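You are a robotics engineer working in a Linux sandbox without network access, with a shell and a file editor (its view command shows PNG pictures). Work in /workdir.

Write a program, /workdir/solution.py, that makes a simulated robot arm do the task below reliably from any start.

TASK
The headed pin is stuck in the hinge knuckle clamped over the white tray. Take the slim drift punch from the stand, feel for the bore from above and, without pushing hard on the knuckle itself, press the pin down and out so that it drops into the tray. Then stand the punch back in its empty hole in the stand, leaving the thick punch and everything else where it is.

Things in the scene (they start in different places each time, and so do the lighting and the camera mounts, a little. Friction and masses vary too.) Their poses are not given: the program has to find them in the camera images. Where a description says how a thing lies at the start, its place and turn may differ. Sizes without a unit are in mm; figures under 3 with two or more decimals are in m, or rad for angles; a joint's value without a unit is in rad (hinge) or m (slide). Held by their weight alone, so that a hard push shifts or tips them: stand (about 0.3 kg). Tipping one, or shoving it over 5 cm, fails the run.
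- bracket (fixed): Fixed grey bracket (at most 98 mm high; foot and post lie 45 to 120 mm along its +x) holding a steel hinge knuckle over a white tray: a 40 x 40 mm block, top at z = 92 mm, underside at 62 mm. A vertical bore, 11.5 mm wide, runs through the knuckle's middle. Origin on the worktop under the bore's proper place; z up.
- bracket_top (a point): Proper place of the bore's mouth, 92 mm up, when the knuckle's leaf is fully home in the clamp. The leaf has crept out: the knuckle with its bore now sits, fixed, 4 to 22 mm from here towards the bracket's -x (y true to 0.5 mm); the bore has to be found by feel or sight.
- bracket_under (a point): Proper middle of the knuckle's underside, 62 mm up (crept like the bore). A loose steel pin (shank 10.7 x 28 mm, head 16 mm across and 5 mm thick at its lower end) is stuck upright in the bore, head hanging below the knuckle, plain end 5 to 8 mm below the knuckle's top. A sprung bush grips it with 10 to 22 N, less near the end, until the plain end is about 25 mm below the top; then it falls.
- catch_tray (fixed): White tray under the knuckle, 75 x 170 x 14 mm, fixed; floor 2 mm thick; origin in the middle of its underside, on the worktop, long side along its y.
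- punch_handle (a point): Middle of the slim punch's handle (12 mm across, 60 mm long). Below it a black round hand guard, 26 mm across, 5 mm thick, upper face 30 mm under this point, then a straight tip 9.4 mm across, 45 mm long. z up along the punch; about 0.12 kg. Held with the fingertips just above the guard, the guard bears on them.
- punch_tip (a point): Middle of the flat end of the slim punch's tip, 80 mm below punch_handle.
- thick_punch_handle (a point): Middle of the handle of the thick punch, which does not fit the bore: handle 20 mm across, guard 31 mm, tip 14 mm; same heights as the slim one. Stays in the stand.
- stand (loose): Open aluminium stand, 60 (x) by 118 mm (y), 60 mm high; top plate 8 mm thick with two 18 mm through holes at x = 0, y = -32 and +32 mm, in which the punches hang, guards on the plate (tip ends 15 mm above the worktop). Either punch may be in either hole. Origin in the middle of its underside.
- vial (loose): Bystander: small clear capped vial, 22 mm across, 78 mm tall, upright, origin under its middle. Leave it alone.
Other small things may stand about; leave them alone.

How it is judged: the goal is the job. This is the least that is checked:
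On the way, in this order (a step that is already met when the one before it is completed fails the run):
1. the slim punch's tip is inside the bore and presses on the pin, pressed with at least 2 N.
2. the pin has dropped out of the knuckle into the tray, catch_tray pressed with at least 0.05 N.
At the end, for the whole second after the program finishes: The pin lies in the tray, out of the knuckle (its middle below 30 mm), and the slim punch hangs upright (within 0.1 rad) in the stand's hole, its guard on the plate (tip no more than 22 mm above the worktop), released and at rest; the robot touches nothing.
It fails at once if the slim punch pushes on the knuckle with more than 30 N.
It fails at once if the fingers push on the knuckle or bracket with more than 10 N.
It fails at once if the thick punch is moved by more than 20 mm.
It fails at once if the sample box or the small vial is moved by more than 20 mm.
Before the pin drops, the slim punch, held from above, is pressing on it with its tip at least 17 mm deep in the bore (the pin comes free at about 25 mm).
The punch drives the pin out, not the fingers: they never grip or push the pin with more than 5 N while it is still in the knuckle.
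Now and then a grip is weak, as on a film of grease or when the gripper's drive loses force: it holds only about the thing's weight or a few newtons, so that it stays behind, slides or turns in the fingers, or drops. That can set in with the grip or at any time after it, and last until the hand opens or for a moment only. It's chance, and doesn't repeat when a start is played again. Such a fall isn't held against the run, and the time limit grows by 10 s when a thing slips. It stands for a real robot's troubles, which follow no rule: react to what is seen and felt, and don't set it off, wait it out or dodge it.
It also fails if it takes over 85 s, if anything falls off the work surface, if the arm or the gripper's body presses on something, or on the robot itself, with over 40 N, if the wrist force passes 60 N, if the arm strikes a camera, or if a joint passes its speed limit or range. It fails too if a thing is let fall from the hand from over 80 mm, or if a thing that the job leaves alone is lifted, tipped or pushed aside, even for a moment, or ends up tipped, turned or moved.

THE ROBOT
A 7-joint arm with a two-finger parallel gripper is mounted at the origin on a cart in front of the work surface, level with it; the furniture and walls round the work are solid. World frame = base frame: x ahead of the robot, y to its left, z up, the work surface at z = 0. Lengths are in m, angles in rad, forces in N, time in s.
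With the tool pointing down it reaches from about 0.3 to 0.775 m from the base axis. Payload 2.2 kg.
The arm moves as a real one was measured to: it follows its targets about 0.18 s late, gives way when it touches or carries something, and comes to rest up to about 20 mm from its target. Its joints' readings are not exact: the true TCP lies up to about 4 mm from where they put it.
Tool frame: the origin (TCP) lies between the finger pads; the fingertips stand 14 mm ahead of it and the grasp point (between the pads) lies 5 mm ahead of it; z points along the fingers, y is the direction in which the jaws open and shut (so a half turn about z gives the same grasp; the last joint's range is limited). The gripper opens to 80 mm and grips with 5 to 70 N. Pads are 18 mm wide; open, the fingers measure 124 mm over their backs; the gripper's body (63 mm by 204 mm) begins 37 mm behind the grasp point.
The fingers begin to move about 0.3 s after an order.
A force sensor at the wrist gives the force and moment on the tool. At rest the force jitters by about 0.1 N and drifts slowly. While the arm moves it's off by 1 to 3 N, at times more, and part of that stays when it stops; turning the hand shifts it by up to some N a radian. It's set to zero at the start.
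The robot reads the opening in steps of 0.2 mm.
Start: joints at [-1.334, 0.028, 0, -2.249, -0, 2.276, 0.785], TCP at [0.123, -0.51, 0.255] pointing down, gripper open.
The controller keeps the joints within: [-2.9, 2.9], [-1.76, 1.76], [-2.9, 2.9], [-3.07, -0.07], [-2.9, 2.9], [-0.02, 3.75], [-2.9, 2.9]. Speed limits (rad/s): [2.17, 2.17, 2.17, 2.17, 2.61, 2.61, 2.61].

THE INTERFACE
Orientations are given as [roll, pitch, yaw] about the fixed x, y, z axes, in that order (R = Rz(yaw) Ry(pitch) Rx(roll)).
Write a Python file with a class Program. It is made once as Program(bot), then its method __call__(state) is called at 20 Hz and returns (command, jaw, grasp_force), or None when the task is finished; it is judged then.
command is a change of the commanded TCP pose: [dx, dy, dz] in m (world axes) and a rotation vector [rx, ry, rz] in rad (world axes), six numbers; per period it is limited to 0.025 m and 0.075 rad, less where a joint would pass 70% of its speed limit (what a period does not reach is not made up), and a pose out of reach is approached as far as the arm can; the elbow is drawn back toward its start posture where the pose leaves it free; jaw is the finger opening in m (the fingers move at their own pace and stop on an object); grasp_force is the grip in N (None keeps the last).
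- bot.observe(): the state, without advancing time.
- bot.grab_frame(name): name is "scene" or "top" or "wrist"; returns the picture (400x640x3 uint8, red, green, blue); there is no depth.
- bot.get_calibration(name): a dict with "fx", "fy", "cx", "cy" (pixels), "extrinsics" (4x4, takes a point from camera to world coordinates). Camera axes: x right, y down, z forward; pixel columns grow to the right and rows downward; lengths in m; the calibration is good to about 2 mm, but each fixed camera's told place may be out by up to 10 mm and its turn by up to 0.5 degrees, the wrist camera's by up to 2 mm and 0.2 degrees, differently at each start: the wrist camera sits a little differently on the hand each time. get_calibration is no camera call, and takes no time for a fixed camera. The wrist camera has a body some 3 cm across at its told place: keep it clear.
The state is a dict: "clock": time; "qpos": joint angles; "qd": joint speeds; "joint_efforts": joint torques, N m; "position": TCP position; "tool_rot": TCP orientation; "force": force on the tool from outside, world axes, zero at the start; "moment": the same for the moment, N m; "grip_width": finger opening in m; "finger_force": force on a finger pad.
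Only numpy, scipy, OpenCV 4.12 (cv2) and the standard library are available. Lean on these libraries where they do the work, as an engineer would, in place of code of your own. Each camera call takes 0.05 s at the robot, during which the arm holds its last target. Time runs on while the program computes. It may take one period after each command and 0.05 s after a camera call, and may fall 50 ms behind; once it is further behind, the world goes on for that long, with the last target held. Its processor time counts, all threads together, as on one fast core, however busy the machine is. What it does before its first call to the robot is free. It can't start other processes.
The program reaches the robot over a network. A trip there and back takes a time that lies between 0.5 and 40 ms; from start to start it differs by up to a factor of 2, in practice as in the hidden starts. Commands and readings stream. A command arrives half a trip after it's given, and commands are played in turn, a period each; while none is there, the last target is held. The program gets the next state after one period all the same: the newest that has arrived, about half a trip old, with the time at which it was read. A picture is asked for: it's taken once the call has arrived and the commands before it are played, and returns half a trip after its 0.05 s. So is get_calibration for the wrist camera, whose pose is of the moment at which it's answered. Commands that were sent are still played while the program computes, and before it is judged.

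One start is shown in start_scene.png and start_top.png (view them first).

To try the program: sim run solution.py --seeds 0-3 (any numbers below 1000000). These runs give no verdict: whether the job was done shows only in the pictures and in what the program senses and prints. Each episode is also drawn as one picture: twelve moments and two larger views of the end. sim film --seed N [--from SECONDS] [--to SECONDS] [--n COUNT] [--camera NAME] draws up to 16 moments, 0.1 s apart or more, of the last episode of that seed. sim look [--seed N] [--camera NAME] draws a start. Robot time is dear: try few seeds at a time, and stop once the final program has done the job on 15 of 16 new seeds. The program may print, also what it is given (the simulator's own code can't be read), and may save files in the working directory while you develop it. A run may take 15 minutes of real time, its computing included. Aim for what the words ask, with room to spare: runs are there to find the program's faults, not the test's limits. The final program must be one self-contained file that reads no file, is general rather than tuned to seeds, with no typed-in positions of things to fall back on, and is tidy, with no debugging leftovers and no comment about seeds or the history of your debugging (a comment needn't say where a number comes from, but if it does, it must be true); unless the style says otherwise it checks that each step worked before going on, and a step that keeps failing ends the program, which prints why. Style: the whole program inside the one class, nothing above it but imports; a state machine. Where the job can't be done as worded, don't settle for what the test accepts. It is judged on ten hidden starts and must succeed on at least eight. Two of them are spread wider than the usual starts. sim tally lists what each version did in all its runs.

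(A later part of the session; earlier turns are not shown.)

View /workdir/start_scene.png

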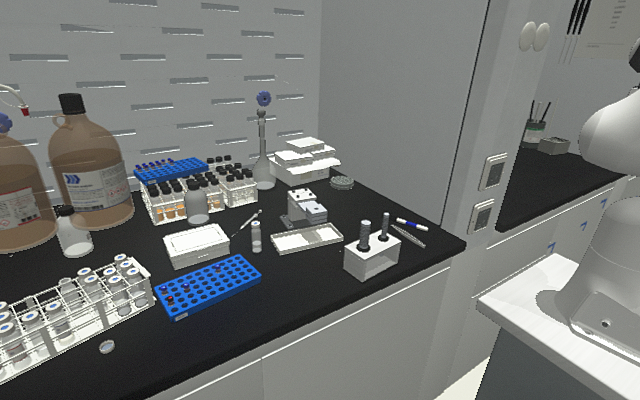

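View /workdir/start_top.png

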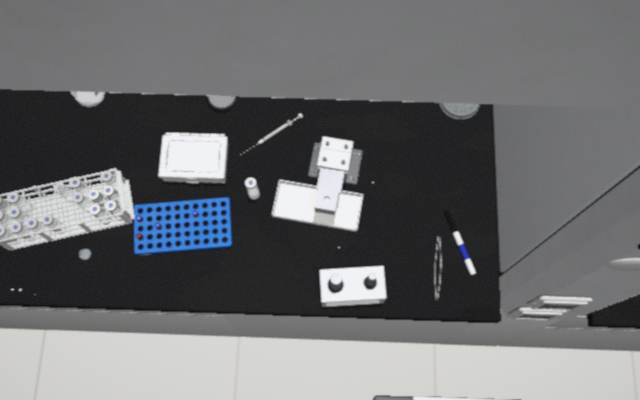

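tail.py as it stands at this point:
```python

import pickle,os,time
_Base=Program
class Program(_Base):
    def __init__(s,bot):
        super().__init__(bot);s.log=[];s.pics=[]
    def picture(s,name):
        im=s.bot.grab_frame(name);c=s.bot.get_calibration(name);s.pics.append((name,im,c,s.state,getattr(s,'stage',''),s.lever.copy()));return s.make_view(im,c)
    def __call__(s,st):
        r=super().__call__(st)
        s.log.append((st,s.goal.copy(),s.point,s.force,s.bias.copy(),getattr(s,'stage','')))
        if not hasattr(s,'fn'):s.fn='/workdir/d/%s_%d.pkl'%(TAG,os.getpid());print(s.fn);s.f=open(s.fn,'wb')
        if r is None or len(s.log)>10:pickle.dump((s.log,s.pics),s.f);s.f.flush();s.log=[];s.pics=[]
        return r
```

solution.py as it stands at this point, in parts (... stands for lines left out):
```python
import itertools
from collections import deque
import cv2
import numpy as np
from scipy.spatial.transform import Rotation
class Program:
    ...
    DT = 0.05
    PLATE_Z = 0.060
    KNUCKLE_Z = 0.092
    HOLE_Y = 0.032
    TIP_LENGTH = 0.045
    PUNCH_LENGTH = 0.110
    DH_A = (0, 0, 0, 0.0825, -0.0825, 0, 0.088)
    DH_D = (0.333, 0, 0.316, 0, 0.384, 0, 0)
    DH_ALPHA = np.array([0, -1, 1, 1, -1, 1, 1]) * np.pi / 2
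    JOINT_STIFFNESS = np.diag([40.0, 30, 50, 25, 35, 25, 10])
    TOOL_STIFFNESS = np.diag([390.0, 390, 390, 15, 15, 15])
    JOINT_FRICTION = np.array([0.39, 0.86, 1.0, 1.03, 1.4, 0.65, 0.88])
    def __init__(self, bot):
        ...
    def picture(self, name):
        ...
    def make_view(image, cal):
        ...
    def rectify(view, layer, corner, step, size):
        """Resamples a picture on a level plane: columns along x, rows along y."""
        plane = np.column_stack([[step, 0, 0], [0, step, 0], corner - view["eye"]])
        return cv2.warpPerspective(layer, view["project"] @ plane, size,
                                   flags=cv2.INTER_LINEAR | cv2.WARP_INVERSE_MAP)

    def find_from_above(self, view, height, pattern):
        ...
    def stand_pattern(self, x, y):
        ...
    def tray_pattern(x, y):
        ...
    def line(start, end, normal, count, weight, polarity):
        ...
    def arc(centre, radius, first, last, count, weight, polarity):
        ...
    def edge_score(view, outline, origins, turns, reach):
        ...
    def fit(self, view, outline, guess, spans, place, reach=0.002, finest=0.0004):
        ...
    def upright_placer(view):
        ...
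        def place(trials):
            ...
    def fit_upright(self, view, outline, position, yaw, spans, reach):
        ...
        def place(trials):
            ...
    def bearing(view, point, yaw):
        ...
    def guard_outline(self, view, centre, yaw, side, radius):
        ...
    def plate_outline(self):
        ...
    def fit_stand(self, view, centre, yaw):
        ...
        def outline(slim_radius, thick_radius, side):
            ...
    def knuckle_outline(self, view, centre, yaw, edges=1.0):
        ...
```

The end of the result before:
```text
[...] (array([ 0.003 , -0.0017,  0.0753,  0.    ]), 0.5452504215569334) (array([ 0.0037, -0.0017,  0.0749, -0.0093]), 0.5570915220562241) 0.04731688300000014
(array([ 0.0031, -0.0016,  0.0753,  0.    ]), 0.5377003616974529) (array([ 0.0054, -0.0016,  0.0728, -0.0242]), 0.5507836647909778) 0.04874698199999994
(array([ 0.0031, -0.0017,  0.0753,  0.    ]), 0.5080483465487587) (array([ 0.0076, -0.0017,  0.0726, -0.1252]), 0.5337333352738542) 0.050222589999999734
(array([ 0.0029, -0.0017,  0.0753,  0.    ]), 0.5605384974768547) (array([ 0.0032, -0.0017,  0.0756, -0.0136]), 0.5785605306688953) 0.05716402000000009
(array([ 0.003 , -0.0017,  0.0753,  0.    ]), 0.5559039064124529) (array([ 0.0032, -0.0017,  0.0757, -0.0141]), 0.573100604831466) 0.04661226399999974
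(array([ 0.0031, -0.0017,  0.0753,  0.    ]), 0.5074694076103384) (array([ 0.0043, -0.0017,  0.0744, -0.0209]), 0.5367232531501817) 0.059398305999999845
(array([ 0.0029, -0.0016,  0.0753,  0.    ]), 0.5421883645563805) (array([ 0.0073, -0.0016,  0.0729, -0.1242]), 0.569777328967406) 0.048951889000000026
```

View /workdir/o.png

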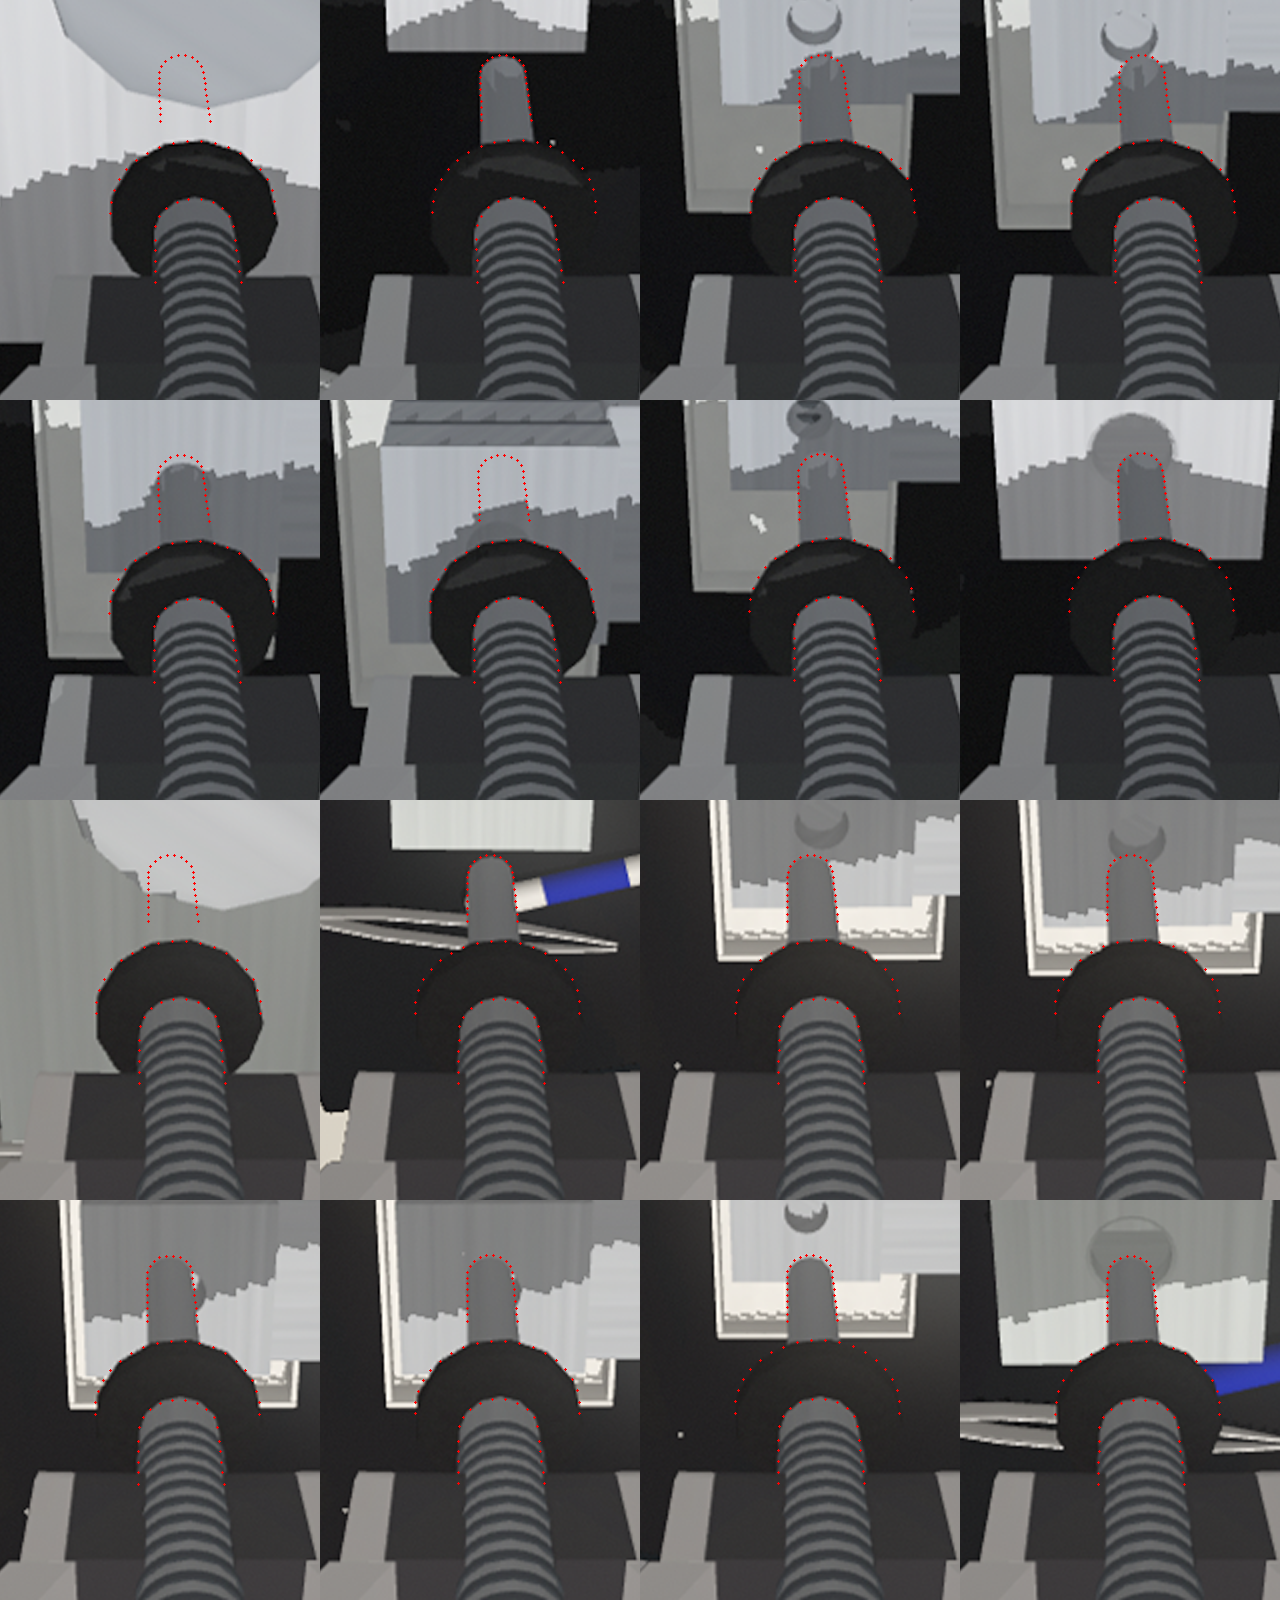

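```bash
cd /workdir; cat > solution.py <<'E'
from collections import Counter, deque

import cv2
import numpy as np
from scipy.spatial.transform import Rotation


class Program:
    """Presses the stuck pin out of the hinge knuckle with the slim punch, then puts the punch back.

    Each state is a generator that yields once per control period and returns the next state.
    States only set a goal for the steered point (the TCP, or the tip of the held punch);
    servo() turns that goal into commands for the soft, sticky arm.
    """

    DT = 0.05
    TRIES = 4
    UP = np.array([0.0, 0.0, 1.0])

    PLATE_Z = 0.060
    KNUCKLE_Z = 0.092
    HOLE_Y = 0.032
    TIP_LENGTH = 0.045
    PUNCH_LENGTH = 0.110
    PALM = 0.032            # the gripper's body begins this far behind the TCP
    PIN_CLEAR = 0.030       # with the tip this deep and unloaded, the pin has left the knuckle
    GRIP = 60.0

    # The hand passes the hood's side wall on this circle round the base.
    TUCK_RADIUS, TUCK_HEIGHT, TUCK_ARC = 0.16, 0.40, (-1.1, 0.9)

    # Arm model: modified DH parameters, controller stiffness and joint friction.
    DH_A = (0, 0, 0, 0.0825, -0.0825, 0, 0.088)
    DH_D = (0.333, 0, 0.316, 0, 0.384, 0, 0)
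    DH_ALPHA = np.array([0, -1, 1, 1, -1, 1, 1]) * np.pi / 2
    JOINT_STIFFNESS = np.diag([40.0, 30, 50, 25, 35, 25, 10])
    TOOL_STIFFNESS = np.diag([390.0, 390, 390, 15, 15, 15])
    JOINT_FRICTION = np.array([0.39, 0.86, 1.0, 1.03, 1.4, 0.65, 0.88])

    def __init__(self, bot):
        self.bot = bot
        self.read(bot.observe())
        hand = np.eye(4)
        hand[:3, :3], hand[:3, 3] = self.rot.as_matrix(), self.tcp
        self.hand_camera = dict(bot.get_calibration("wrist"))
        self.hand_camera["extrinsics"] = np.linalg.inv(hand) @ self.hand_camera["extrinsics"]

        self.goal, self.goal_rot = self.tcp.copy(), self.rot
        self.sent = (self.tcp.copy(), self.rot)
        self.trail = deque([self.goal.copy()] * 8, maxlen=8)
        self.lever = np.zeros(3)        # the steered point, in the tool frame
        self.bias = np.zeros(6)
        self.feeling = False            # height follows the contact force
        self.force_zero = np.zeros(3)
        self.load = 0.0
        self.jaw = 0.04

        self.stand = self.stand_yaw = self.side = None
        self.bore = self.bore_yaw = self.top = None
        self.seat = self.seat_yaw = None    # where the punch's guard rests before it is taken
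        self.hold = None                    # the punch's pose in the hand, see place_in_hand
        self.pin_out = False
        self.failures = Counter()
        self.gave_up = False
        self.enter("survey")

    # ------------------------------------------------------------ state machine

    def __call__(self, state):
        self.read(state)
        if self.hold is not None and state["grip_width"] < 0.005:
            self.enter(self.retry("recover", "the punch slipped out of the fingers"))
        while self.stage != "end":
            try:
                next(self.steps)
                return self.servo(), self.jaw, self.GRIP
            except StopIteration as finished:
                self.enter(finished.value)
        return None

    def enter(self, stage):
        self.stage = stage
        self.steps = None if stage == "end" else getattr(self, stage)()

    def say(self, text):
        print(f"{self.state['clock']:.1f} s: {text}")

    def retry(self, stage, reason):
        """The state to go on with after a failed check; the same failure too often ends the job."""
        self.failures[reason] += 1
        if self.failures[reason] < self.TRIES:
            self.say(f"{reason}; trying again")
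            return stage
        self.say(f"giving up: {reason}")
        can_put_back = self.hold is not None and stage != "recover" and not self.gave_up
        self.gave_up = True
        return "withdraw" if can_put_back else "end"

    # ------------------------------------------------------------ states

    def survey(self):
        """Finds the stand and the tray roughly in the top camera."""
        yield
        view = self.picture("top")
        stand_score, self.stand, self.stand_yaw = self.find_from_above(view, self.PLATE_Z, self.stand_pattern)
        tray_score, tray, self.bore_yaw = self.find_from_above(view, 0.01, self.tray_pattern)
        if stand_score < 0.3 or tray_score < 0.5:
            return self.retry("survey", "the stand or the tray is not seen from above")
        self.bore = np.r_[tray[:2], self.KNUCKLE_Z]
        return "swing_in"

    def swing_in(self):
        """Tucks the hand in and swings it past the hood's side wall."""
        def tucked(angle):
            return np.array([self.TUCK_RADIUS * np.cos(angle), self.TUCK_RADIUS * np.sin(angle), self.TUCK_HEIGHT])

        first, last = self.TUCK_ARC
        yield from self.move(tucked(first), self.down(first), 0.25)
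        for share in self.ease(1.8):
            angle = first + share * (last - first)
            self.goal, self.goal_rot = tucked(angle), self.down(angle)
            yield
        yield from self.move(np.array([0.36, 0.30, 0.25]), self.down(np.pi / 2), 0.25)
        return "find_bore"

    def find_bore(self):
        """Finds the knuckle and its bore in the wrist camera."""
        shift = 0.012 * sum(self.failures.values())
        yield from self.move(self.bore + [0, shift, 0.09], self.down(self.press_yaw))
        yield from self.settle(0.01)
        view = self.picture("wrist")
        outline = self.knuckle_outline(view)
        bore, yaw, _ = self.fit_upright(view, outline, self.bore, self.bore_yaw,
                                        [(0.036, 49), (0.036, 49), (0, 1), (0.15, 5)], 0.0015)
        bore, yaw, score = self.fit_upright(view, outline, bore, yaw,
                                            [(0.001, 5), (0.001, 5), (0.004, 3), (0.03, 3)], 0.001)
        self.dbg("bore", bore, yaw, score)
        if score < 0.25:
            return self.retry("find_bore", "the knuckle is not seen")
        self.bore, self.bore_yaw = bore, yaw
        return "find_punch"

    def find_punch(self):
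        """Finds the stand in the wrist camera and tells the slim punch from the thick one."""
        yield from self.look_at_stand()
        view = self.picture("wrist")
        stand, yaw, _ = self.fit_upright(view, self.stand_outline(view, {-1: 0.014, 1: 0.014}), self.stand,
                                         self.stand_yaw, [(0.033, 23), (0.033, 23), (0, 1), (0.2, 9)], 0.003)
        fits = {side: self.fit_upright(view, self.stand_outline(view, {side: 0.0127, -side: 0.0152}), stand, yaw,
                                       [(0.002, 5), (0.002, 5), (0.006, 5), (0.02, 3)], 0.0012) for side in (-1, 1)}
        side = self.side or max(fits, key=lambda s: fits[s][2])
        self.dbg("stand", fits)
        if fits[side][2] < 0.35 or (self.side is None and fits[side][2] < fits[-side][2] + 0.05):
            return self.retry("find_punch", "the punches are not seen in the stand")
        self.stand, self.stand_yaw, self.side = *fits[side][:2], side
        seat = self.find_guard(view, self.hole)
        if seat is None:
            return self.retry("find_punch", "the slim punch is not seen in its hole")
        self.seat, self.seat_yaw = seat, self.stand_yaw + np.pi / 2
        return "take"

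    def take(self):
        """Lowers the palm onto the handle's end, so that it backs the punch up, and grips."""
        height = self.PUNCH_LENGTH - self.TIP_LENGTH - self.PALM
        yield from self.move(self.seat + 0.095 * self.UP, self.down(self.seat_yaw))
        yield from self.settle(0.003)
        yield from self.move(self.seat + (height + 0.009) * self.UP, speed=0.08)
        yield from self.settle(0.0015)
        yield from self.tare()
        touched = yield from self.touch(self.seat[2] + height - 0.008)
        length = self.tcp[2] - self.seat[2] + self.TIP_LENGTH
        self.relax()
        if touched:
            yield from self.close()
        if touched and 0.008 < self.state["grip_width"] < 0.015:
            hold, score = self.fit(self.hand_view(), self.punch_outline(), [0, 0, length, 0],
                                   [(0.006, 13), (0.004, 9), (0, 1), (0, 1)], self.place_in_hand, 0.001)
            self.dbg("hold", hold, score, self.state["grip_width"], self.state["finger_force"])
            if score > 0.25:
                self.carry_as(hold)
                return "withdraw"
        yield from self.let_go()
        return self.retry(self.find_stage(), "the punch was not gripped")

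    def withdraw(self):
        """Draws the punch out of the hole it is in, and looks whether it comes along."""
        for rise in (0.022, 0.055):
            rim = self.hole[2] if self.in_stand() else self.bore[2]
            height = rim - self.TIP_LENGTH + rise
            if self.point[2] < height:
                yield from self.move(np.r_[self.goal[:2], height], speed=0.06)
                yield from self.wait(0.3)
            if self.slipped() and self.point[2] < rim - 0.004 and (self.in_stand() or self.pin_out):
                return self.retry("grip_again", "the punch stayed behind")
        return "put_back" if self.pin_out or self.gave_up else "carry"

    def grip_again(self):
        """Sets the punch down on its guard in the hole it is in, and lets go of it."""
        rim = self.hole[2] if self.in_stand() else self.bore[2]
        yield from self.tare()
        yield from self.touch(rim - self.TIP_LENGTH - 0.003)
        self.relax()
        yield from self.let_go()
        return self.find_stage()

    def find_in_bore(self):
        """Finds the punch hanging by its guard in the emptied knuckle."""
        yield from self.move(self.bore + 0.11 * self.UP, self.down(self.press_yaw))
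        yield from self.settle(0.005)
        seat = self.find_guard(self.picture("wrist"), self.bore)
        if seat is None:
            return self.retry("find_in_bore", "the punch is not seen in the bore")
        self.seat, self.seat_yaw = seat, self.press_yaw
        return "take"

    def carry(self):
        """Takes the punch over the knuckle, leaving the stand sideways, away from the thick punch."""
        yield from self.move(np.r_[self.goal[:2], 0.10])
        yield from self.move(self.beside_stand, self.punch_down(self.stand_yaw + np.pi / 2))
        self.slipped()
        yield from self.move(self.bore + 0.035 * self.UP, self.punch_down(self.press_yaw))
        yield from self.wait(0.2)
        return "feel_bore"

    def feel_bore(self):
        """Rests the tip lightly on the knuckle beside the bore and slides it until it drops in."""
        along = np.array([np.cos(self.press_yaw), np.sin(self.press_yaw), 0])
        across = np.cross(self.UP, along)
        self.slipped()
        yield from self.move(self.bore - 0.008 * along + 0.009 * self.UP, self.punch_down(self.press_yaw), 0.08)
        yield from self.settle(0.002)
        view = self.picture("wrist")
        if self.slipped(view):
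            return self.retry("feel_bore", "the punch moved in the fingers")
        bore, _, score = self.fit_upright(view, self.knuckle_outline(view), self.bore, self.bore_yaw,
                                          [(0.002, 7), (0.002, 7), (0, 1), (0.01, 3)], 0.0007)
        self.dbg("bore again", (bore - self.bore) * 1e3, score)
        if score < 0.2:
            bore = self.bore
        yield from self.tare()
        if not (yield from self.touch(bore[2] - 0.012)) or abs(self.point[2] - bore[2]) > 0.006:
            self.relax()
            return self.retry("feel_bore", "the knuckle's top was not felt")
        self.top = self.point[2]
        self.dbg("top", (self.point - bore) * 1e3)
        for number, aside in enumerate((0, 0.0014, -0.0014, 0.0028, -0.0028)):
            end = 0.004 * (-1) ** number
            for start in (-end, end) if number else (end,):
                if (yield from self.slide(bore + start * along + aside * across)):
                    self.dbg("in", number, (self.point - bore) * 1e3)
                    return "press"
            if self.slipped():
                break
        self.relax()
        yield from self.move(self.goal + 0.012 * self.UP)
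        return self.retry("feel_bore", "the tip did not drop into the bore")

    def press(self):
        """Drives the pin out. The goal backs off as the tip advances, or the soft arm would lunge."""
        self.goal[:2] = self.point[:2]
        for _ in range(4):
            last = self.point[2]
            while self.force[2] < 28 and self.point[2] - self.goal[2] < 0.07:
                advance, last = last - self.point[2], self.point[2]
                if self.top - last + 3 * advance > self.PIN_CLEAR:
                    break
                self.feeling = True
                self.goal[2] += 2 * max(advance, 0) - 0.04 * self.DT
                yield
            self.goal[2] = max(self.top - self.PIN_CLEAR - 0.003, self.point[2] - 0.012)
            yield from self.wait(0.5)
            self.slipped()
            self.dbg("press", (self.top - self.point[2]) * 1e3, self.force)
            self.relax()
            if self.top - self.point[2] > self.PIN_CLEAR - 0.001 and self.force[2] < 3:
                self.pin_out = True
                self.say("the pin is out")
                return "withdraw"
        yield from self.move(np.r_[self.goal[:2], self.top + 0.012], speed=0.06)
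        return self.retry("feel_bore", "the pin did not come out")

    def put_back(self):
        """Takes the punch to its hole, from the side, and lowers it until the guard sits on the plate."""
        upright = self.punch_down(self.stand_yaw + np.pi / 2)
        if not self.in_stand():
            yield from self.move(np.r_[self.goal[:2], 0.125])
            yield from self.move(self.beside_stand, upright)
            self.slipped()
        yield from self.move(self.hole + 0.035 * self.UP, upright)
        self.slipped()
        yield from self.move(self.hole + 0.008 * self.UP, self.punch_down(self.stand_yaw + np.pi / 2), 0.08)
        yield from self.settle(0.0015)
        yield from self.tare()
        seated = self.hole[2] - self.TIP_LENGTH
        yield from self.touch(seated - 0.006, speed=0.02)
        self.slipped()
        self.relax()
        self.dbg("seat", (self.point - self.hole) * 1e3)
        if self.point[2] > seated + 0.012:
            yield from self.move(self.goal + 0.02 * self.UP, speed=0.08)
            return self.retry("put_back", "the punch did not go into its hole")
        yield from self.let_go()
        return "check"

    def check(self):
        """Looks whether the punch hangs in its hole."""
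        yield from self.look_at_stand()
        if self.find_guard(self.picture("wrist"), self.hole) is None:
            return self.retry("check", "the punch is not seen back in the stand")
        self.say("the punch is back in the stand")
        return "end"

    def recover(self):
        """Goes after a punch that has left the fingers."""
        self.relax()
        yield from self.let_go()
        return "end"

    # ------------------------------------------------------------ places and the held punch

    @property
    def hole(self):
        return self.stand + self.side * self.HOLE_Y * np.array([-np.sin(self.stand_yaw), np.cos(self.stand_yaw), 0])

    @property
    def beside_stand(self):
        return self.hole + [0.05 * np.cos(self.stand_yaw), 0.05 * np.sin(self.stand_yaw), 0.075]

    @property
    def press_yaw(self):
        """Hand yaw at the knuckle: the camera is away from the wall, and sliding toward it takes joint 1 only."""
        return np.arctan2(self.bore[1], self.bore[0]) + np.pi / 2

    def in_stand(self):
        return np.linalg.norm((self.point - self.hole)[:2]) < 0.03

    def find_stage(self):
        return "find_punch" if self.in_stand() else "find_in_bore"

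    def look_at_stand(self):
        yield from self.move(self.stand + 0.125 * self.UP, self.down(self.stand_yaw + np.pi / 2))
        yield from self.settle(0.01)

    @staticmethod
    def down(yaw):
        return Rotation.from_euler("xyz", [np.pi, 0, yaw])

    def punch_down(self, yaw):
        """The hand orientation that makes the held punch vertical."""
        return self.down(yaw) * Rotation.from_euler("y", -self.hold[3])

    def carry_as(self, hold):
        self.hold = hold
        self.steer(self.place_in_hand(hold[None])[0][0])

    def slipped(self, view=None):
        """Looks whether the punch has slid or turned in the fingers, and follows it if so."""
        view, outline = self.hand_view(view), self.punch_outline()
        _, kept = self.fit(view, outline, self.hold, [(0, 1), (0, 1), (0.0008, 3), (0.008, 3)],
                           self.place_in_hand, 0.0004)
        middle = np.r_[self.hold[:2], self.PUNCH_LENGTH - self.PALM + 0.02, 0]
        hold, score = self.fit(view, outline, middle, [(0, 1), (0, 1), (0.025, 41), (0.45, 37)],
                               self.place_in_hand, 0.0008)
        moved = score > 1.2 * kept
        self.dbg("slip?", moved, hold, round(score, 2), round(kept, 2), round(self.state["finger_force"]))
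        if moved:
            self.carry_as(hold)
        return moved

    def close(self):
        self.jaw = 0.0
        yield from self.wait(0.5)
        for _ in range(20):
            width = self.state["grip_width"]
            yield from self.wait(0.1)
            if width < 0.025 and abs(width - self.state["grip_width"]) < 0.0003:
                return

    def let_go(self):
        """Opens the fingers and lifts them off the handle."""
        self.hold, self.jaw = None, 0.04
        self.steer(np.zeros(3))
        for _ in range(30):
            if self.state["grip_width"] > 0.034:
                break
            yield
        yield from self.move(self.goal + 0.065 * self.UP, speed=0.1)

    # ------------------------------------------------------------ motion

    def ease(self, seconds):
        count = round(seconds / self.DT)
        return (1 - np.cos(np.pi * np.arange(1, count + 1) / count)) / 2

    def wait(self, seconds):
        for _ in range(round(seconds / self.DT)):
            yield

    def move(self, goal, rot=None, speed=0.2):
        first, first_rot = self.goal.copy(), self.goal_rot
        turn = np.zeros(3) if rot is None else (rot * first_rot.inv()).as_rotvec()
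        for share in self.ease(0.3 + max(np.linalg.norm(goal - first) / speed, np.linalg.norm(turn) / 0.9)):
            self.goal = first + share * (goal - first)
            self.goal_rot = Rotation.from_rotvec(share * turn) * first_rot
            yield

    def settle(self, tolerance):
        """Waits, for 2 s at most, until the arm is at rest near its goal."""
        calm = 0
        for _ in range(40):
            near = np.linalg.norm((self.goal - self.point) * [1, 1, 0.5]) < tolerance
            calm = calm + 1 if near and np.abs(self.state["qd"]).max() < 0.02 else 0
            if calm >= 2:
                return
            yield

    def tare(self):
        readings = []
        for _ in range(3):
            readings.append(self.state["force"])
            yield
        self.force_zero = np.mean(readings, axis=0)

    def lean(self, force, speed=0.015):
        """One period of leaning downward with the given force."""
        self.feeling = True
        self.goal[2] -= self.DT * np.clip(0.005 * (force - self.force[2]), -0.03, speed)

    def touch(self, floor, speed=0.015):
        """Goes down until something is felt (True) or the floor height is reached (False)."""
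        heights = deque([np.inf], maxlen=4)
        while self.point[2] > floor and self.goal[2] > floor - 0.025:
            heights.append(self.point[2])
            if self.force[2] > 2.5 and heights[0] - heights[-1] < 0.0005:
                return True
            self.lean(4.5, speed)
            yield
        return False

    def slide(self, target):
        """Slides the tip over the knuckle toward a point: True as soon as it has dropped into the bore."""
        lingered = 0
        while lingered < 6:
            drop = self.top - self.point[2]
            if drop > 0.003:
                return True
            gap = (target - self.goal)[:2]
            distance = np.linalg.norm(gap)
            if drop > 0.001 or distance < 1e-5:
                lingered += 1
            else:
                self.goal[:2] += gap * min(1, 0.007 * self.DT / distance)
            self.lean(3.0)
            yield
        return False

    def relax(self):
        """Stops leaning and holds the present height."""
        self.feeling = False
        self.goal[2] = self.point[2]
        self.trail.extend([self.goal.copy()] * 8)

    def steer(self, lever):
        """Changes the steered point without moving the hand."""
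        shift = self.goal_rot.apply(lever - self.lever)
        self.lever, self.goal = lever, self.goal + shift
        self.trail = deque((point + shift for point in self.trail), maxlen=8)

    # ------------------------------------------------------------ servo

    def read(self, state):
        self.state = state
        self.tcp = np.array(state["position"])
        self.rot = Rotation.from_euler("xyz", state["tool_rot"])

    @property
    def point(self):
        return self.tcp + self.rot.apply(self.lever)

    @property
    def force(self):
        return np.array(self.state["force"]) - self.force_zero

    def jacobian(self, point):
        frame, axes, origins = np.eye(4), [], []
        for a, d, alpha, angle in zip(self.DH_A, self.DH_D, self.DH_ALPHA, self.state["qpos"]):
            c, s, ca, sa = np.cos(angle), np.sin(angle), np.cos(alpha), np.sin(alpha)
            frame = frame @ [[c, -s, 0, a], [s * ca, c * ca, -sa, -sa * d], [s * sa, c * sa, ca, ca * d], [0, 0, 0, 1]]
            axes.append(frame[:3, 2])
            origins.append(frame[:3, 3])
        return np.hstack([np.cross(axes, point - np.array(origins)), axes]).T

    def servo(self):
        """The command for this period: the goal plus offsets for steady error, joint friction and load."""
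        velocity = (self.goal - self.trail[-1]) / self.DT
        self.trail.append(self.goal.copy())
        error = self.trail[-5] - self.point     # the arm follows about four periods late
        twist = (self.goal_rot * self.rot.inv()).as_rotvec()
        travel = np.ptp(self.trail, axis=0)
        if self.feeling:
            error[2] = travel[2] = 0
        if travel.max() < 0.012:
            self.bias[:3] += 2.0 * self.DT * np.clip(error, -0.005, 0.005)
            self.bias[3:] += 0.7 * self.DT * np.clip(twist, -0.03, 0.03)

        at_tcp, at_point = self.jacobian(self.tcp), self.jacobian(self.point)
        weights = np.array([1, 1, 1, 0.2, 0.2, 0.06])
        rows, wanted = at_point * weights[:, None], weights * np.r_[error + 0.3 * velocity, 0.1 * twist]
        turns = np.linalg.solve(rows.T @ rows + np.diag([1, 1, 10, 1, 10, 10, 10]) * 1e-4, rows.T @ wanted)
        friction = 0.6 * self.JOINT_FRICTION * np.clip(turns / 0.002, -1, 1)
        self.load += 0.5 * (max(self.force[2], 0) * self.feeling - self.load)
        per_torque = at_tcp @ np.linalg.inv(at_tcp.T @ self.TOOL_STIFFNESS @ at_tcp + self.JOINT_STIFFNESS)
        offset = self.bias + per_torque @ friction - self.load * (per_torque @ at_point[2]) * [1, 1, 0, 1, 1, 1]

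        shift = self.goal - self.goal_rot.apply(self.lever) + offset[:3] - self.sent[0]
        turn = (Rotation.from_rotvec(offset[3:]) * self.goal_rot * self.sent[1].inv()).as_rotvec()
        shift *= 0.024 / max(np.linalg.norm(shift), 0.024)
        turn *= 0.072 / max(np.linalg.norm(turn), 0.072)
        self.sent = (self.sent[0] + shift, Rotation.from_rotvec(turn) * self.sent[1])
        return np.r_[shift, turn]

    # ------------------------------------------------------------ pictures

    def picture(self, name):
        image = self.bot.grab_frame(name)
        return self.make_view(image, self.bot.get_calibration(name))

    def hand_view(self, view=None):
        """A wrist picture with the camera placed in the tool frame."""
        return self.make_view(view["image"] if view else self.bot.grab_frame("wrist"), self.hand_camera)

    @staticmethod
    def make_view(image, camera):
        pose = np.array(camera["extrinsics"])
        lens = np.array([[camera["fx"], 0, camera["cx"]], [0, camera["fy"], camera["cy"]], [0, 0, 1]])
        grey = cv2.cvtColor(image, cv2.COLOR_RGB2GRAY).astype(np.float32)
        return {"image": image, "grey": cv2.GaussianBlur(grey, (0, 0), 0.7),
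                "eye": pose[:3, 3], "project": lens @ pose[:3, :3].T}

    @staticmethod
    def rectify(view, layer, corner, step, size):
        """Resamples a picture on a level plane: columns along x, rows along y."""
        plane = np.column_stack([[step, 0, 0], [0, step, 0], corner - view["eye"]])
        return cv2.warpPerspective(layer, view["project"] @ plane, size,
                                   flags=cv2.INTER_LINEAR | cv2.WARP_INVERSE_MAP)

    def find_from_above(self, view, height, pattern):
        """The best match of a white-on-black pattern on the bench: score, position, yaw."""
        step, corner = 0.004, np.array([0.2, -0.1, height])
        white = cv2.GaussianBlur(view["image"].min(axis=2), (0, 0), 0.7).astype(np.float32)
        plan = np.clip((self.rectify(view, white, corner, step, (160, 220)) - 70) / 60, 0, 1)
        x, y = np.meshgrid(*[np.arange(-28, 29) * step] * 2)
        best = (-np.inf, None, None)
        for yaw in np.arange(-1.5, 1.6, 0.1):
            c, s = np.cos(yaw), np.sin(yaw)
            kernel = sum(weight * mask / mask.sum() for mask, weight in pattern(x * c + y * s, y * c - x * s))
            _, score, _, cell = cv2.minMaxLoc(cv2.filter2D(plan, -1, kernel.astype(np.float32)))
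            if score > best[0]:
                best = (score, corner + np.r_[cell, 0] * step, yaw)
        return best

    def stand_pattern(self, x, y):
        hole = np.hypot(x, abs(y) - self.HOLE_Y)
        rim = np.maximum(abs(x) - 0.030, abs(y) - 0.059)
        return [((rim < 0) & (hole > 0.018), 1.0), (hole < 0.013, -0.6), ((rim > 0.004) & (rim < 0.022), -0.7)]

    @staticmethod
    def tray_pattern(x, y):
        rim = np.maximum(abs(x) - 0.0375, abs(y) - 0.085)
        return [(rim < 0, 1.0), ((rim > 0.002) & (rim < 0.016) & ((x < 0) | (abs(y) > 0.05)), -1.0)]

    # ------------------------------------------------------------ outline fitting
    # An outline has a row per edge point: position (3), outward normal (3), weight,
    # and polarity (+1 brighter outside, -1 darker outside, 0 either).

    @staticmethod
    def line(start, end, normal, count, weight, polarity=0):
        return np.hstack([np.linspace(start, end, count), np.tile([*normal, weight / count, polarity], (count, 1))])

    @staticmethod
    def arc(centre, radius, middle, half, count, weight, polarity=0):
        angle = middle + np.linspace(-half, half, count)
        normal = np.column_stack([np.cos(angle), np.sin(angle), np.zeros(count)])
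        return np.hstack([centre + radius * normal, normal, np.tile([weight / count, polarity], (count, 1))])

    @staticmethod
    def bearing(view, point):
        """The direction from a point to the camera, seen from above."""
        toward = view["eye"] - point
        return np.arctan2(toward[1], toward[0])

    def stand_outline(self, view, guard_radii):
        toward = self.bearing(view, self.stand) - self.stand_yaw
        parts = [self.arc([0, side * self.HOLE_Y, 0], radius, toward, 1.7, 20, 1.0, 1)
                 for side, radius in guard_radii.items()]
        for s in (-1, 1):
            parts.append(self.line([s * 0.03, -0.055, 0], [s * 0.03, 0.055, 0], [s, 0, 0], 14, 1.0))
            parts.append(self.line([-0.027, s * 0.059, 0], [0.027, s * 0.059, 0], [0, s, 0], 8, 0.6))
        return np.vstack(parts)

    def knuckle_outline(self, view):
        toward = self.bearing(view, self.bore) - self.bore_yaw
        parts = [self.arc([0, 0, 0], 0.0057, toward + np.pi, 1.5, 20, 2.0),
                 self.arc([0, 0, 0], 0.0057, toward, 1.45, 12, 0.6),
                 self.line([-0.02, -0.018, 0], [-0.02, 0.018, 0], [-1, 0, 0], 10, 1.0)]
        parts += [self.line([-0.018, s * 0.02, 0], [0.018, s * 0.02, 0], [0, s, 0], 10, 1.0) for s in (-1, 1)]
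        return np.vstack(parts)

    def punch_outline(self):
        """The slim punch seen from above and from its +x side; origin at the tip's end, z up."""
        parts = [self.arc([0, 0, 0], 0.0046, 0, 1.4, 10, 1.0),
                 self.arc([0, 0, 0.045], 0.0127, 0, 1.6, 20, 2.0, 1),
                 self.arc([0, 0, 0.050], 0.0059, 0, 1.4, 10, 1.0, -1)]
        for s in (-1, 1):
            parts.append(self.line([0, s * 0.0046, 0.001], [0, s * 0.0046, 0.018], [0, s, 0], 8, 0.6))
            parts.append(self.line([0, s * 0.0059, 0.052], [0, s * 0.0059, 0.061], [0, s, 0], 5, 0.3, -1))
        return np.vstack(parts)

    def find_guard(self, view, near):
        """The point under the slim punch's guard, if it rests on a level face near the given point."""
        toward = self.bearing(view, near)
        outline = np.vstack([self.arc([0, 0, 0], 0.0127, toward, 1.7, 24, 2.0, 1),
                             self.arc([0, 0, 0.005], 0.0059, toward, 1.4, 12, 1.0, -1)])
        seat, _, score = self.fit_upright(view, outline, near, 0, [(0.006, 13), (0.006, 13), (0, 1), (0, 1)], 0.001)
        self.dbg("guard", (seat - near) * 1e3, score)
        return seat if score > 0.35 else None

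    @staticmethod
    def place_in_hand(holds):
        """Punch poses in the tool frame, from rows of: x and y at the pads, length below the TCP, tilt."""
        turns = Rotation.from_euler("y", holds[:, 3]).as_matrix() @ np.diag([1.0, -1, -1])
        return holds[:, :3] * [1, 1, 0] - turns[:, :, 2] * holds[:, 2:3], turns

    @staticmethod
    def edge_score(view, outline, origins, turns, reach):
        """The contrast across an outline, from 0 to 1, for each of many placements of it."""
        sides = np.vstack([outline[:, :3] + s * reach * outline[:, 3:6] for s in (1, -1)]).astype(np.float32)
        rays = (view["project"] @ turns).astype(np.float32) @ sides.T
        rays += ((origins - view["eye"]) @ view["project"].T)[:, :, None]
        grey = cv2.remap(view["grey"], rays[:, 0] / rays[:, 2], rays[:, 1] / rays[:, 2],
                         cv2.INTER_LINEAR, borderMode=cv2.BORDER_REPLICATE)
        step = grey[:, :len(outline)] - grey[:, len(outline):]
        step = np.where(outline[:, 7] == 0, abs(step), step * outline[:, 7].astype(np.float32))
        return (step / (abs(step) + 20)) @ outline[:, 6] / outline[:, 6].sum()

    def fit(self, view, outline, guess, spans, place, reach):
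        """Coarse-to-fine grid search; spans holds (half range, count) per parameter. Returns parameters, score."""
        best = np.array(guess, float)
        offsets = [np.linspace(-span, span, count) for span, count in spans]
        pitches = np.array([2 * span / max(count - 1, 1) for span, count in spans])
        for _ in range(6):
            trials = best + np.stack(np.meshgrid(*offsets), axis=-1).reshape(-1, len(best))
            scores = np.concatenate([self.edge_score(view, outline, *place(part), reach)
                                     for part in np.array_split(trials, len(trials) // 2000 + 1)])
            best = trials[scores.argmax()]
            pitches, reach = pitches * 0.5, max(reach * 0.6, 0.0004)
            offsets = [np.arange(-2, 3) * pitch if pitch else [0.0] for pitch in pitches]
        return best, scores.max()

    def fit_upright(self, view, outline, position, yaw, spans, reach):
        """Fits x, y, height (along the line of sight) and yaw of an upright thing: position, yaw, score."""
        sight = view["eye"] - position
        axes = np.array([[1, 0, 0], [0, 1, 0], sight / sight[2]])

        def place(trials):
            return position + trials[:, :3] @ axes, Rotation.from_euler("z", trials[:, 3]).as_matrix()

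        best, score = self.fit(view, outline, [0, 0, 0, yaw], spans, place, reach)
        return position + best[:3] @ axes, best[3], score
E
cat > tail.py <<'E'

import pickle,os
_Base=Program
np.set_printoptions(precision=4,suppress=True,legacy='1.25',linewidth=200)
class Program(_Base):
    def __init__(s,bot):
        s.log=[];s.pics=[];super().__init__(bot)
    def dbg(s,*a):print('  %.1f'%s.state['clock'],*a)
    def make_view(s,im,c):
        s.pics.append(('hand' if c is s.hand_camera else 'world',im,c,s.state,s.stage,s.hold));return super().make_view(im,c)
    def __call__(s,st):
        r=super().__call__(st)
        s.log.append((st,s.goal.copy(),s.point,s.force,s.bias.copy(),s.stage))
        if not hasattr(s,'fn'):s.fn='/workdir/d/%s_%d.pkl'%(TAG,os.getpid());print(s.fn);s.f=open(s.fn,'wb')
        if r is None:s.picture('top');s.picture('scene')
        if r is None or len(s.log)>10:pickle.dump((s.log,s.pics),s.f);s.f.flush();s.log=[];s.pics=[]
        return r
E
cat > go.sh <<'E'
(cat solution.py tail.py $3; echo "TAG='$1'") > dev.py; sim run dev.py --seeds $2 | tee log_$1.txt
E
sh go.sh b 1-4
```

```text
seed 1: ran (38.7 s, 0.43 s of it while the program computed)
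  peaks (forces smoothed over 0.04 s; joint_speed as a share of its limit): {'wrist_N': 8.9, 'joint_speed': 0.6}
  printed:
    /workdir/d/b_1550.pkl
      8.0 bore [0.5744 0.2033 0.094 ] 0.23250000000000157 0.6060778976617649
      9.7 stand {-1: (array([0.4083, 0.1858, 0.0613]), -0.24687499999999882, 0.6852714219974906), 1: (array([0.4087, 0.1885, 0.0634]), -0.24437499999999882, 0.4206428518416862)}
      9.7 guard [-0.0625 -0.0625  0.    ] 0.6697486821148131
      14.4 hold [ 0.0023 -0.0013  0.0755  0.    ] 0.4751335579508531 0.010215 60.00110238790512
      15.4 slip? False [ 0.0023 -0.0013  0.0812 -0.1266] 0.43 0.5 60
      16.6 slip? False [ 0.0023 -0.0013  0.076  -0.0156] 0.56 0.56 60
      17.8 slip? False [ 0.0023 -0.0013  0.076  -0.0133] 0.49 0.49 60
      19.0 slip? False [ 0.0023 -0.0013  0.0762 -0.0141] 0.56 0.56 60
      20.2 slip? False [ 0.0023 -0.0013  0.0762 -0.0148] 0.56 0.56 60
      20.2 bore again [ 1.2917 -0.1875  0.    ] 0.43318803361034974
      21.5 top [ 3.2554 -7.0665 -0.5391]
      23.1 slip? False [ 0.0023 -0.0013  0.077  -0.043 ] 0.57 0.56 60
      23.1 in 1 [-2.5036  1.7591 -3.7135]
      25.5 slip? False [ 0.0023 -0.0013  0.0755 -0.0203] 0.45 0.45 60
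      25.5 press 32.5518835637819 [1.1869 0.3256 0.4895]
    25.5 s: the pin is out
      26.3 slip? False [ 0.0023 -0.0013  0.0764 -0.0406] 0.46 0.46 60
      27.5 slip? False [ 0.0023 -0.0013  0.0762 -0.0305] 0.56 0.56 60
      29.0 slip? False [ 0.0023 -0.0013  0.0743  0.0172] 0.5 0.5 60
      29.7 slip? False [ 0.0023 -0.0013  0.0763 -0.0359] 0.55 0.53 60
      34.6 slip? False [ 0.0023 -0.0013  0.0749 -0.0016] 0.48 0.48 60
      34.6 seat [  0.1051  -0.2297 -44.9803]
      37.2 guard [ 0.625  -3.5938  0.    ] 0.6790544779764279
    37.2 s: the punch is back in the stand
seed 2: ran (57.06 s, 0.43 s of it while the program computed)
  peaks (forces smoothed over 0.04 s; joint_speed as a share of its limit): {'wrist_N': 8.46, 'joint_speed': 0.6}
  printed:
    /workdir/d/b_1553.pkl
      8.0 bore [0.5572 0.2998 0.0921] -0.283593749999999 0.6732589634235152
      9.6 stand {-1: (array([0.4181, 0.3246, 0.0589]), 0.24593750000000164, 0.469715830881966), 1: (array([0.4185, 0.3227, 0.0606]), 0.24656250000000163, 0.7759939699362104)}
      9.6 guard [-0.125   0.0312  0.    ] 0.7636788603332305
      14.6 hold [0.0026 0.0007 0.0763 0.    ] 0.5159577467916373 0.010215 59.67981576919556
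      15.7 slip? True [0.0026 0.0007 0.0935 0.0086] 0.49 0.06 15
    15.7 s: the punch stayed behind; trying again
      18.8 stand {-1: (array([0.4179, 0.327 , 0.0628]), 0.24093750000000166, 0.48119447839249346), 1: (array([0.4193, 0.3226, 0.0605]), 0.23156250000000167, 0.7088389481138949)}
      18.8 guard [0.9688 0.1875 0.    ] 0.7535270733965768
      24.0 hold [0.0029 0.0003 0.0764 0.    ] 0.50993151706804 0.010215 59.997617304325104
      25.0 slip? False [ 0.0029  0.0003  0.078  -0.0484] 0.53 0.53 60
      26.2 slip? False [ 0.0029  0.0003  0.076  -0.0023] 0.66 0.66 60
      27.3 slip? False [ 0.0029  0.0003  0.076  -0.0023] 0.68 0.68 60
      28.5 slip? False [ 0.0029  0.0003  0.0767 -0.0102] 0.45 0.45 60
      29.8 slip? False [ 0.0029  0.0003  0.0764 -0.0047] 0.55 0.55 60
      29.8 bore again [0.5833 0.3333 0.    ] 0.642265000663299
      31.0 top [ 5.3218 -6.4346  0.6455]
      32.6 in 0 [-3.0565  1.067  -2.5134]
      34.8 slip? False [0.0029 0.0003 0.073  0.0961] 0.44 0.4 60
      34.8 press 29.470709997917304 [2.7022 1.1025 0.1899]
    34.8 s: the pin is out
      35.6 slip? False [ 0.0029  0.0003  0.077  -0.0367] 0.44 0.45 60
      36.8 slip? True [0.0029 0.0003 0.0737 0.0734] 0.57 0.47 60
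      38.2 slip? False [ 0.0029  0.0003  0.0765 -0.0156] 0.46 0.43 60
      38.8 slip? False [ 0.0029  0.0003  0.0769 -0.0242] 0.38 0.36 60
      41.5 slip? False [0.0029 0.0003 0.0748 0.0188] 0.62 0.6 60
      41.5 seat [2.2434 1.9582 2.6045]
    42.1 s: the punch did not go into its hole; trying again
      42.4 slip? False [ 0.0029  0.0003  0.0755 -0.0008] 0.6 0.56 60
      44.8 slip? False [0.0029 0.0003 0.0754 0.    ] 0.62 0.59 60
      44.8 seat [0.8937 0.6262 2.6248]
    45.5 s: the punch did not go into its hole; trying again
      45.8 slip? False [ 0.0029  0.0003  0.0755 -0.0031] 0.63 0.58 60
      48.0 slip? False [0.0029 0.0003 0.0754 0.0023] 0.63 0.58 60
      48.0 seat [1.2957 0.7085 2.6437]
    48.7 s: the punch did not go into its hole; trying again
      49.0 slip? False [ 0.0029  0.0003  0.0759 -0.0109] 0.64 0.59 60
      51.5 slip? False [ 0.0029  0.0003  0.0757 -0.0047] 0.65 0.61 60
      51.5 seat [1.8344 1.0848 2.6387]
    52.2 s: giving up: the punch did not go into its hole
      52.2 slip? False [0.0029 0.0003 0.0754 0.0047] 0.67 0.61 60
      52.2 slip? False [ 0.0029  0.0003  0.0759 -0.0109] 0.65 0.62 60
      52.7 slip? False [ 0.0029  0.0003  0.0759 -0.0109] 0.66 0.57 60
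      55.0 slip? False [ 0.0029  0.0003  0.0758 -0.0109] 0.62 0.61 60
      55.0 seat [0.5364 1.3431 2.5526]
    55.6 s: giving up: the punch did not go into its hole
seed 3: ran (36.43 s, 0.42 s of it while the program computed)
  peaks (forces smoothed over 0.04 s; joint_speed as a share of its limit): {'wrist_N': 6.56, 'joint_speed': 0.6}
  printed:
    /workdir/d/b_1555.pkl
      7.6 bore [0.47   0.2979 0.0825] 0.004843750000001427 0.31051982682298085
      9.3 stand {-1: (array([0.3612, 0.3851, 0.0598]), -0.16031249999999878, 0.42744725059614275), 1: (array([0.3611, 0.3848, 0.061 ]), -0.16156249999999875, 0.7368811792131144)}
      9.3 guard [-0.1875  0.0312  0.    ] 0.7235298107067742
      14.1 hold [0.0028 0.0004 0.0757 0.    ] 0.4577195124532065 0.010215 59.92887228727341
      15.1 slip? False [ 0.0028  0.0004  0.0769 -0.0312] 0.45 0.45 60
      16.4 slip? False [ 0.0028  0.0004  0.0758 -0.0031] 0.57 0.57 60
      17.5 slip? False [ 0.0028  0.0004  0.0758 -0.0031] 0.56 0.56 60
      18.9 slip? False [ 0.0028  0.0004  0.0758 -0.0031] 0.49 0.49 60
      20.8 slip? False [ 0.0028  0.0004  0.0759 -0.0039] 0.51 0.51 60
      20.8 bore again [-2.0208  0.7083  0.    ] 0.09424759067665689
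    21.4 s: the knuckle's top was not felt; trying again
      21.4 slip? False [ 0.0028  0.0004  0.0759 -0.0039] 0.51 0.51 60
      21.8 slip? False [ 0.0028  0.0004  0.0759 -0.0039] 0.51 0.51 60
      21.8 bore again [-3.2917  0.3125  0.    ] 0.10555523362771578
    22.6 s: the knuckle's top was not felt; trying again
      22.6 slip? False [ 0.0028  0.0004  0.0759 -0.0039] 0.51 0.51 60
      23.0 slip? False [ 0.0028  0.0004  0.0759 -0.0039] 0.51 0.51 60
      23.0 bore again [-2.2083  0.8958  0.    ] 0.0933994872276734
    23.7 s: the knuckle's top was not felt; trying again
      23.7 slip? False [ 0.0028  0.0004  0.0759 -0.0039] 0.51 0.51 60
      24.1 slip? False [ 0.0028  0.0004  0.0759 -0.0039] 0.51 0.51 60
      24.1 bore again [-2.0833  0.9583  0.    ] 0.09024163874294445
    24.7 s: giving up: the knuckle's top was not felt
      24.7 slip? False [ 0.0028  0.0004  0.0759 -0.0039] 0.51 0.51 60
      24.7 slip? False [ 0.0028  0.0004  0.0759 -0.0039] 0.51 0.51 60
      26.4 slip? False [ 0.0028  0.0004  0.0758 -0.0031] 0.45 0.45 60
      27.1 slip? False [ 0.0028  0.0004  0.0759 -0.0039] 0.44 0.44 60
      31.9 slip? False [0.0028 0.0004 0.0743 0.0391] 0.44 0.44 60
      31.9 seat [ -0.2586  -0.1737 -44.8815]
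      34.9 guard [ 3.4062 -1.4062  0.    ] 0.7092483333415454
    34.9 s: the punch is back in the stand
seed 4: ran (48.18 s, 0.3 s of it while the program computed)
  peaks (forces smoothed over 0.04 s; joint_speed as a share of its limit): {'wrist_N': 9.66, 'joint_speed': 0.6}
  printed:
    /workdir/d/b_1559.pkl
      8.0 bore [0.59   0.2827 0.091 ] -0.28734374999999895 0.5382459431753629
      9.8 stand {-1: (array([0.4632, 0.3403, 0.0603]), 0.2553125000000016, 0.7666274488463507), 1: (array([0.4623, 0.3429, 0.0624]), 0.2546875000000016, 0.4260045904250617)}
      9.8 guard [-0.0938 -0.1563  0.    ] 0.6643725881973901
      15.0 hold [0.0034 0.0002 0.0765 0.    ] 0.43398174774624293 0.010215 60.001899003982544
      16.0 slip? True [ 0.0034  0.0002  0.0966 -0.0227] 0.45 0.03 11
    16.0 s: the punch stayed behind; trying again
      19.6 stand {-1: (array([0.4631, 0.3401, 0.0586]), 0.24781250000000166, 0.6631517888233577), 1: (array([0.4633, 0.3402, 0.0591]), 0.2534375000000016, 0.5037920434086437)}
      19.6 guard [-1.75   -0.9688  0.    ] 0.665973132683171
      24.1 hold [0.0026 0.0003 0.0783 0.    ] 0.44827162796854264 0.010215 59.99500393867493
      25.1 slip? False [ 0.0026  0.0003  0.0785 -0.0063] 0.48 0.48 60
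      26.3 slip? False [ 0.0026  0.0003  0.0789 -0.0141] 0.5 0.5 60
      27.4 slip? False [ 0.0026  0.0003  0.0788 -0.0125] 0.51 0.51 60
      28.4 slip? False [ 0.0026  0.0003  0.0786 -0.007 ] 0.43 0.43 60
      29.8 slip? False [ 0.0026  0.0003  0.0787 -0.0109] 0.5 0.5 60
      29.8 bore again [0.5417 0.4583 0.    ] 0.5162535182898866
      31.1 top [ 4.7799 -6.6473 -0.2028]
      32.7 in 0 [-2.4362  1.4022 -3.3207]
      35.0 slip? False [0.0026 0.0003 0.075  0.0891] 0.4 0.39 60
      35.0 press 31.856675578386866 [2.2977 0.9461 0.2821]
    35.0 s: the pin is out
      35.9 slip? False [ 0.0026  0.0003  0.0792 -0.0328] 0.4 0.4 60
      37.1 slip? False [0.0026 0.0003 0.0757 0.0703] 0.49 0.45 60
      38.3 slip? False [ 0.0026  0.0003  0.0784 -0.0102] 0.62 0.62 60
      39.0 slip? False [ 0.0026  0.0003  0.0787 -0.0227] 0.43 0.43 60
      44.0 slip? False [ 0.0026  0.0003  0.0784 -0.0109] 0.43 0.43 60
      44.0 seat [ -0.0028  -0.2825 -44.9052]
      46.6 guard [ 1.4688 -2.5938  0.    ] 0.6684875562787055
    46.6 s: the punch is back in the stand
seed 1 drawn, picture: /workdir/pics/film_20_1.png
seed 2 drawn, picture: /workdir/pics/film_20_2.png
seed 3 drawn, picture: /workdir/pics/film_20_3.png
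seed 4 drawn, picture: /workdir/pics/film_20_4.png
4 run
```

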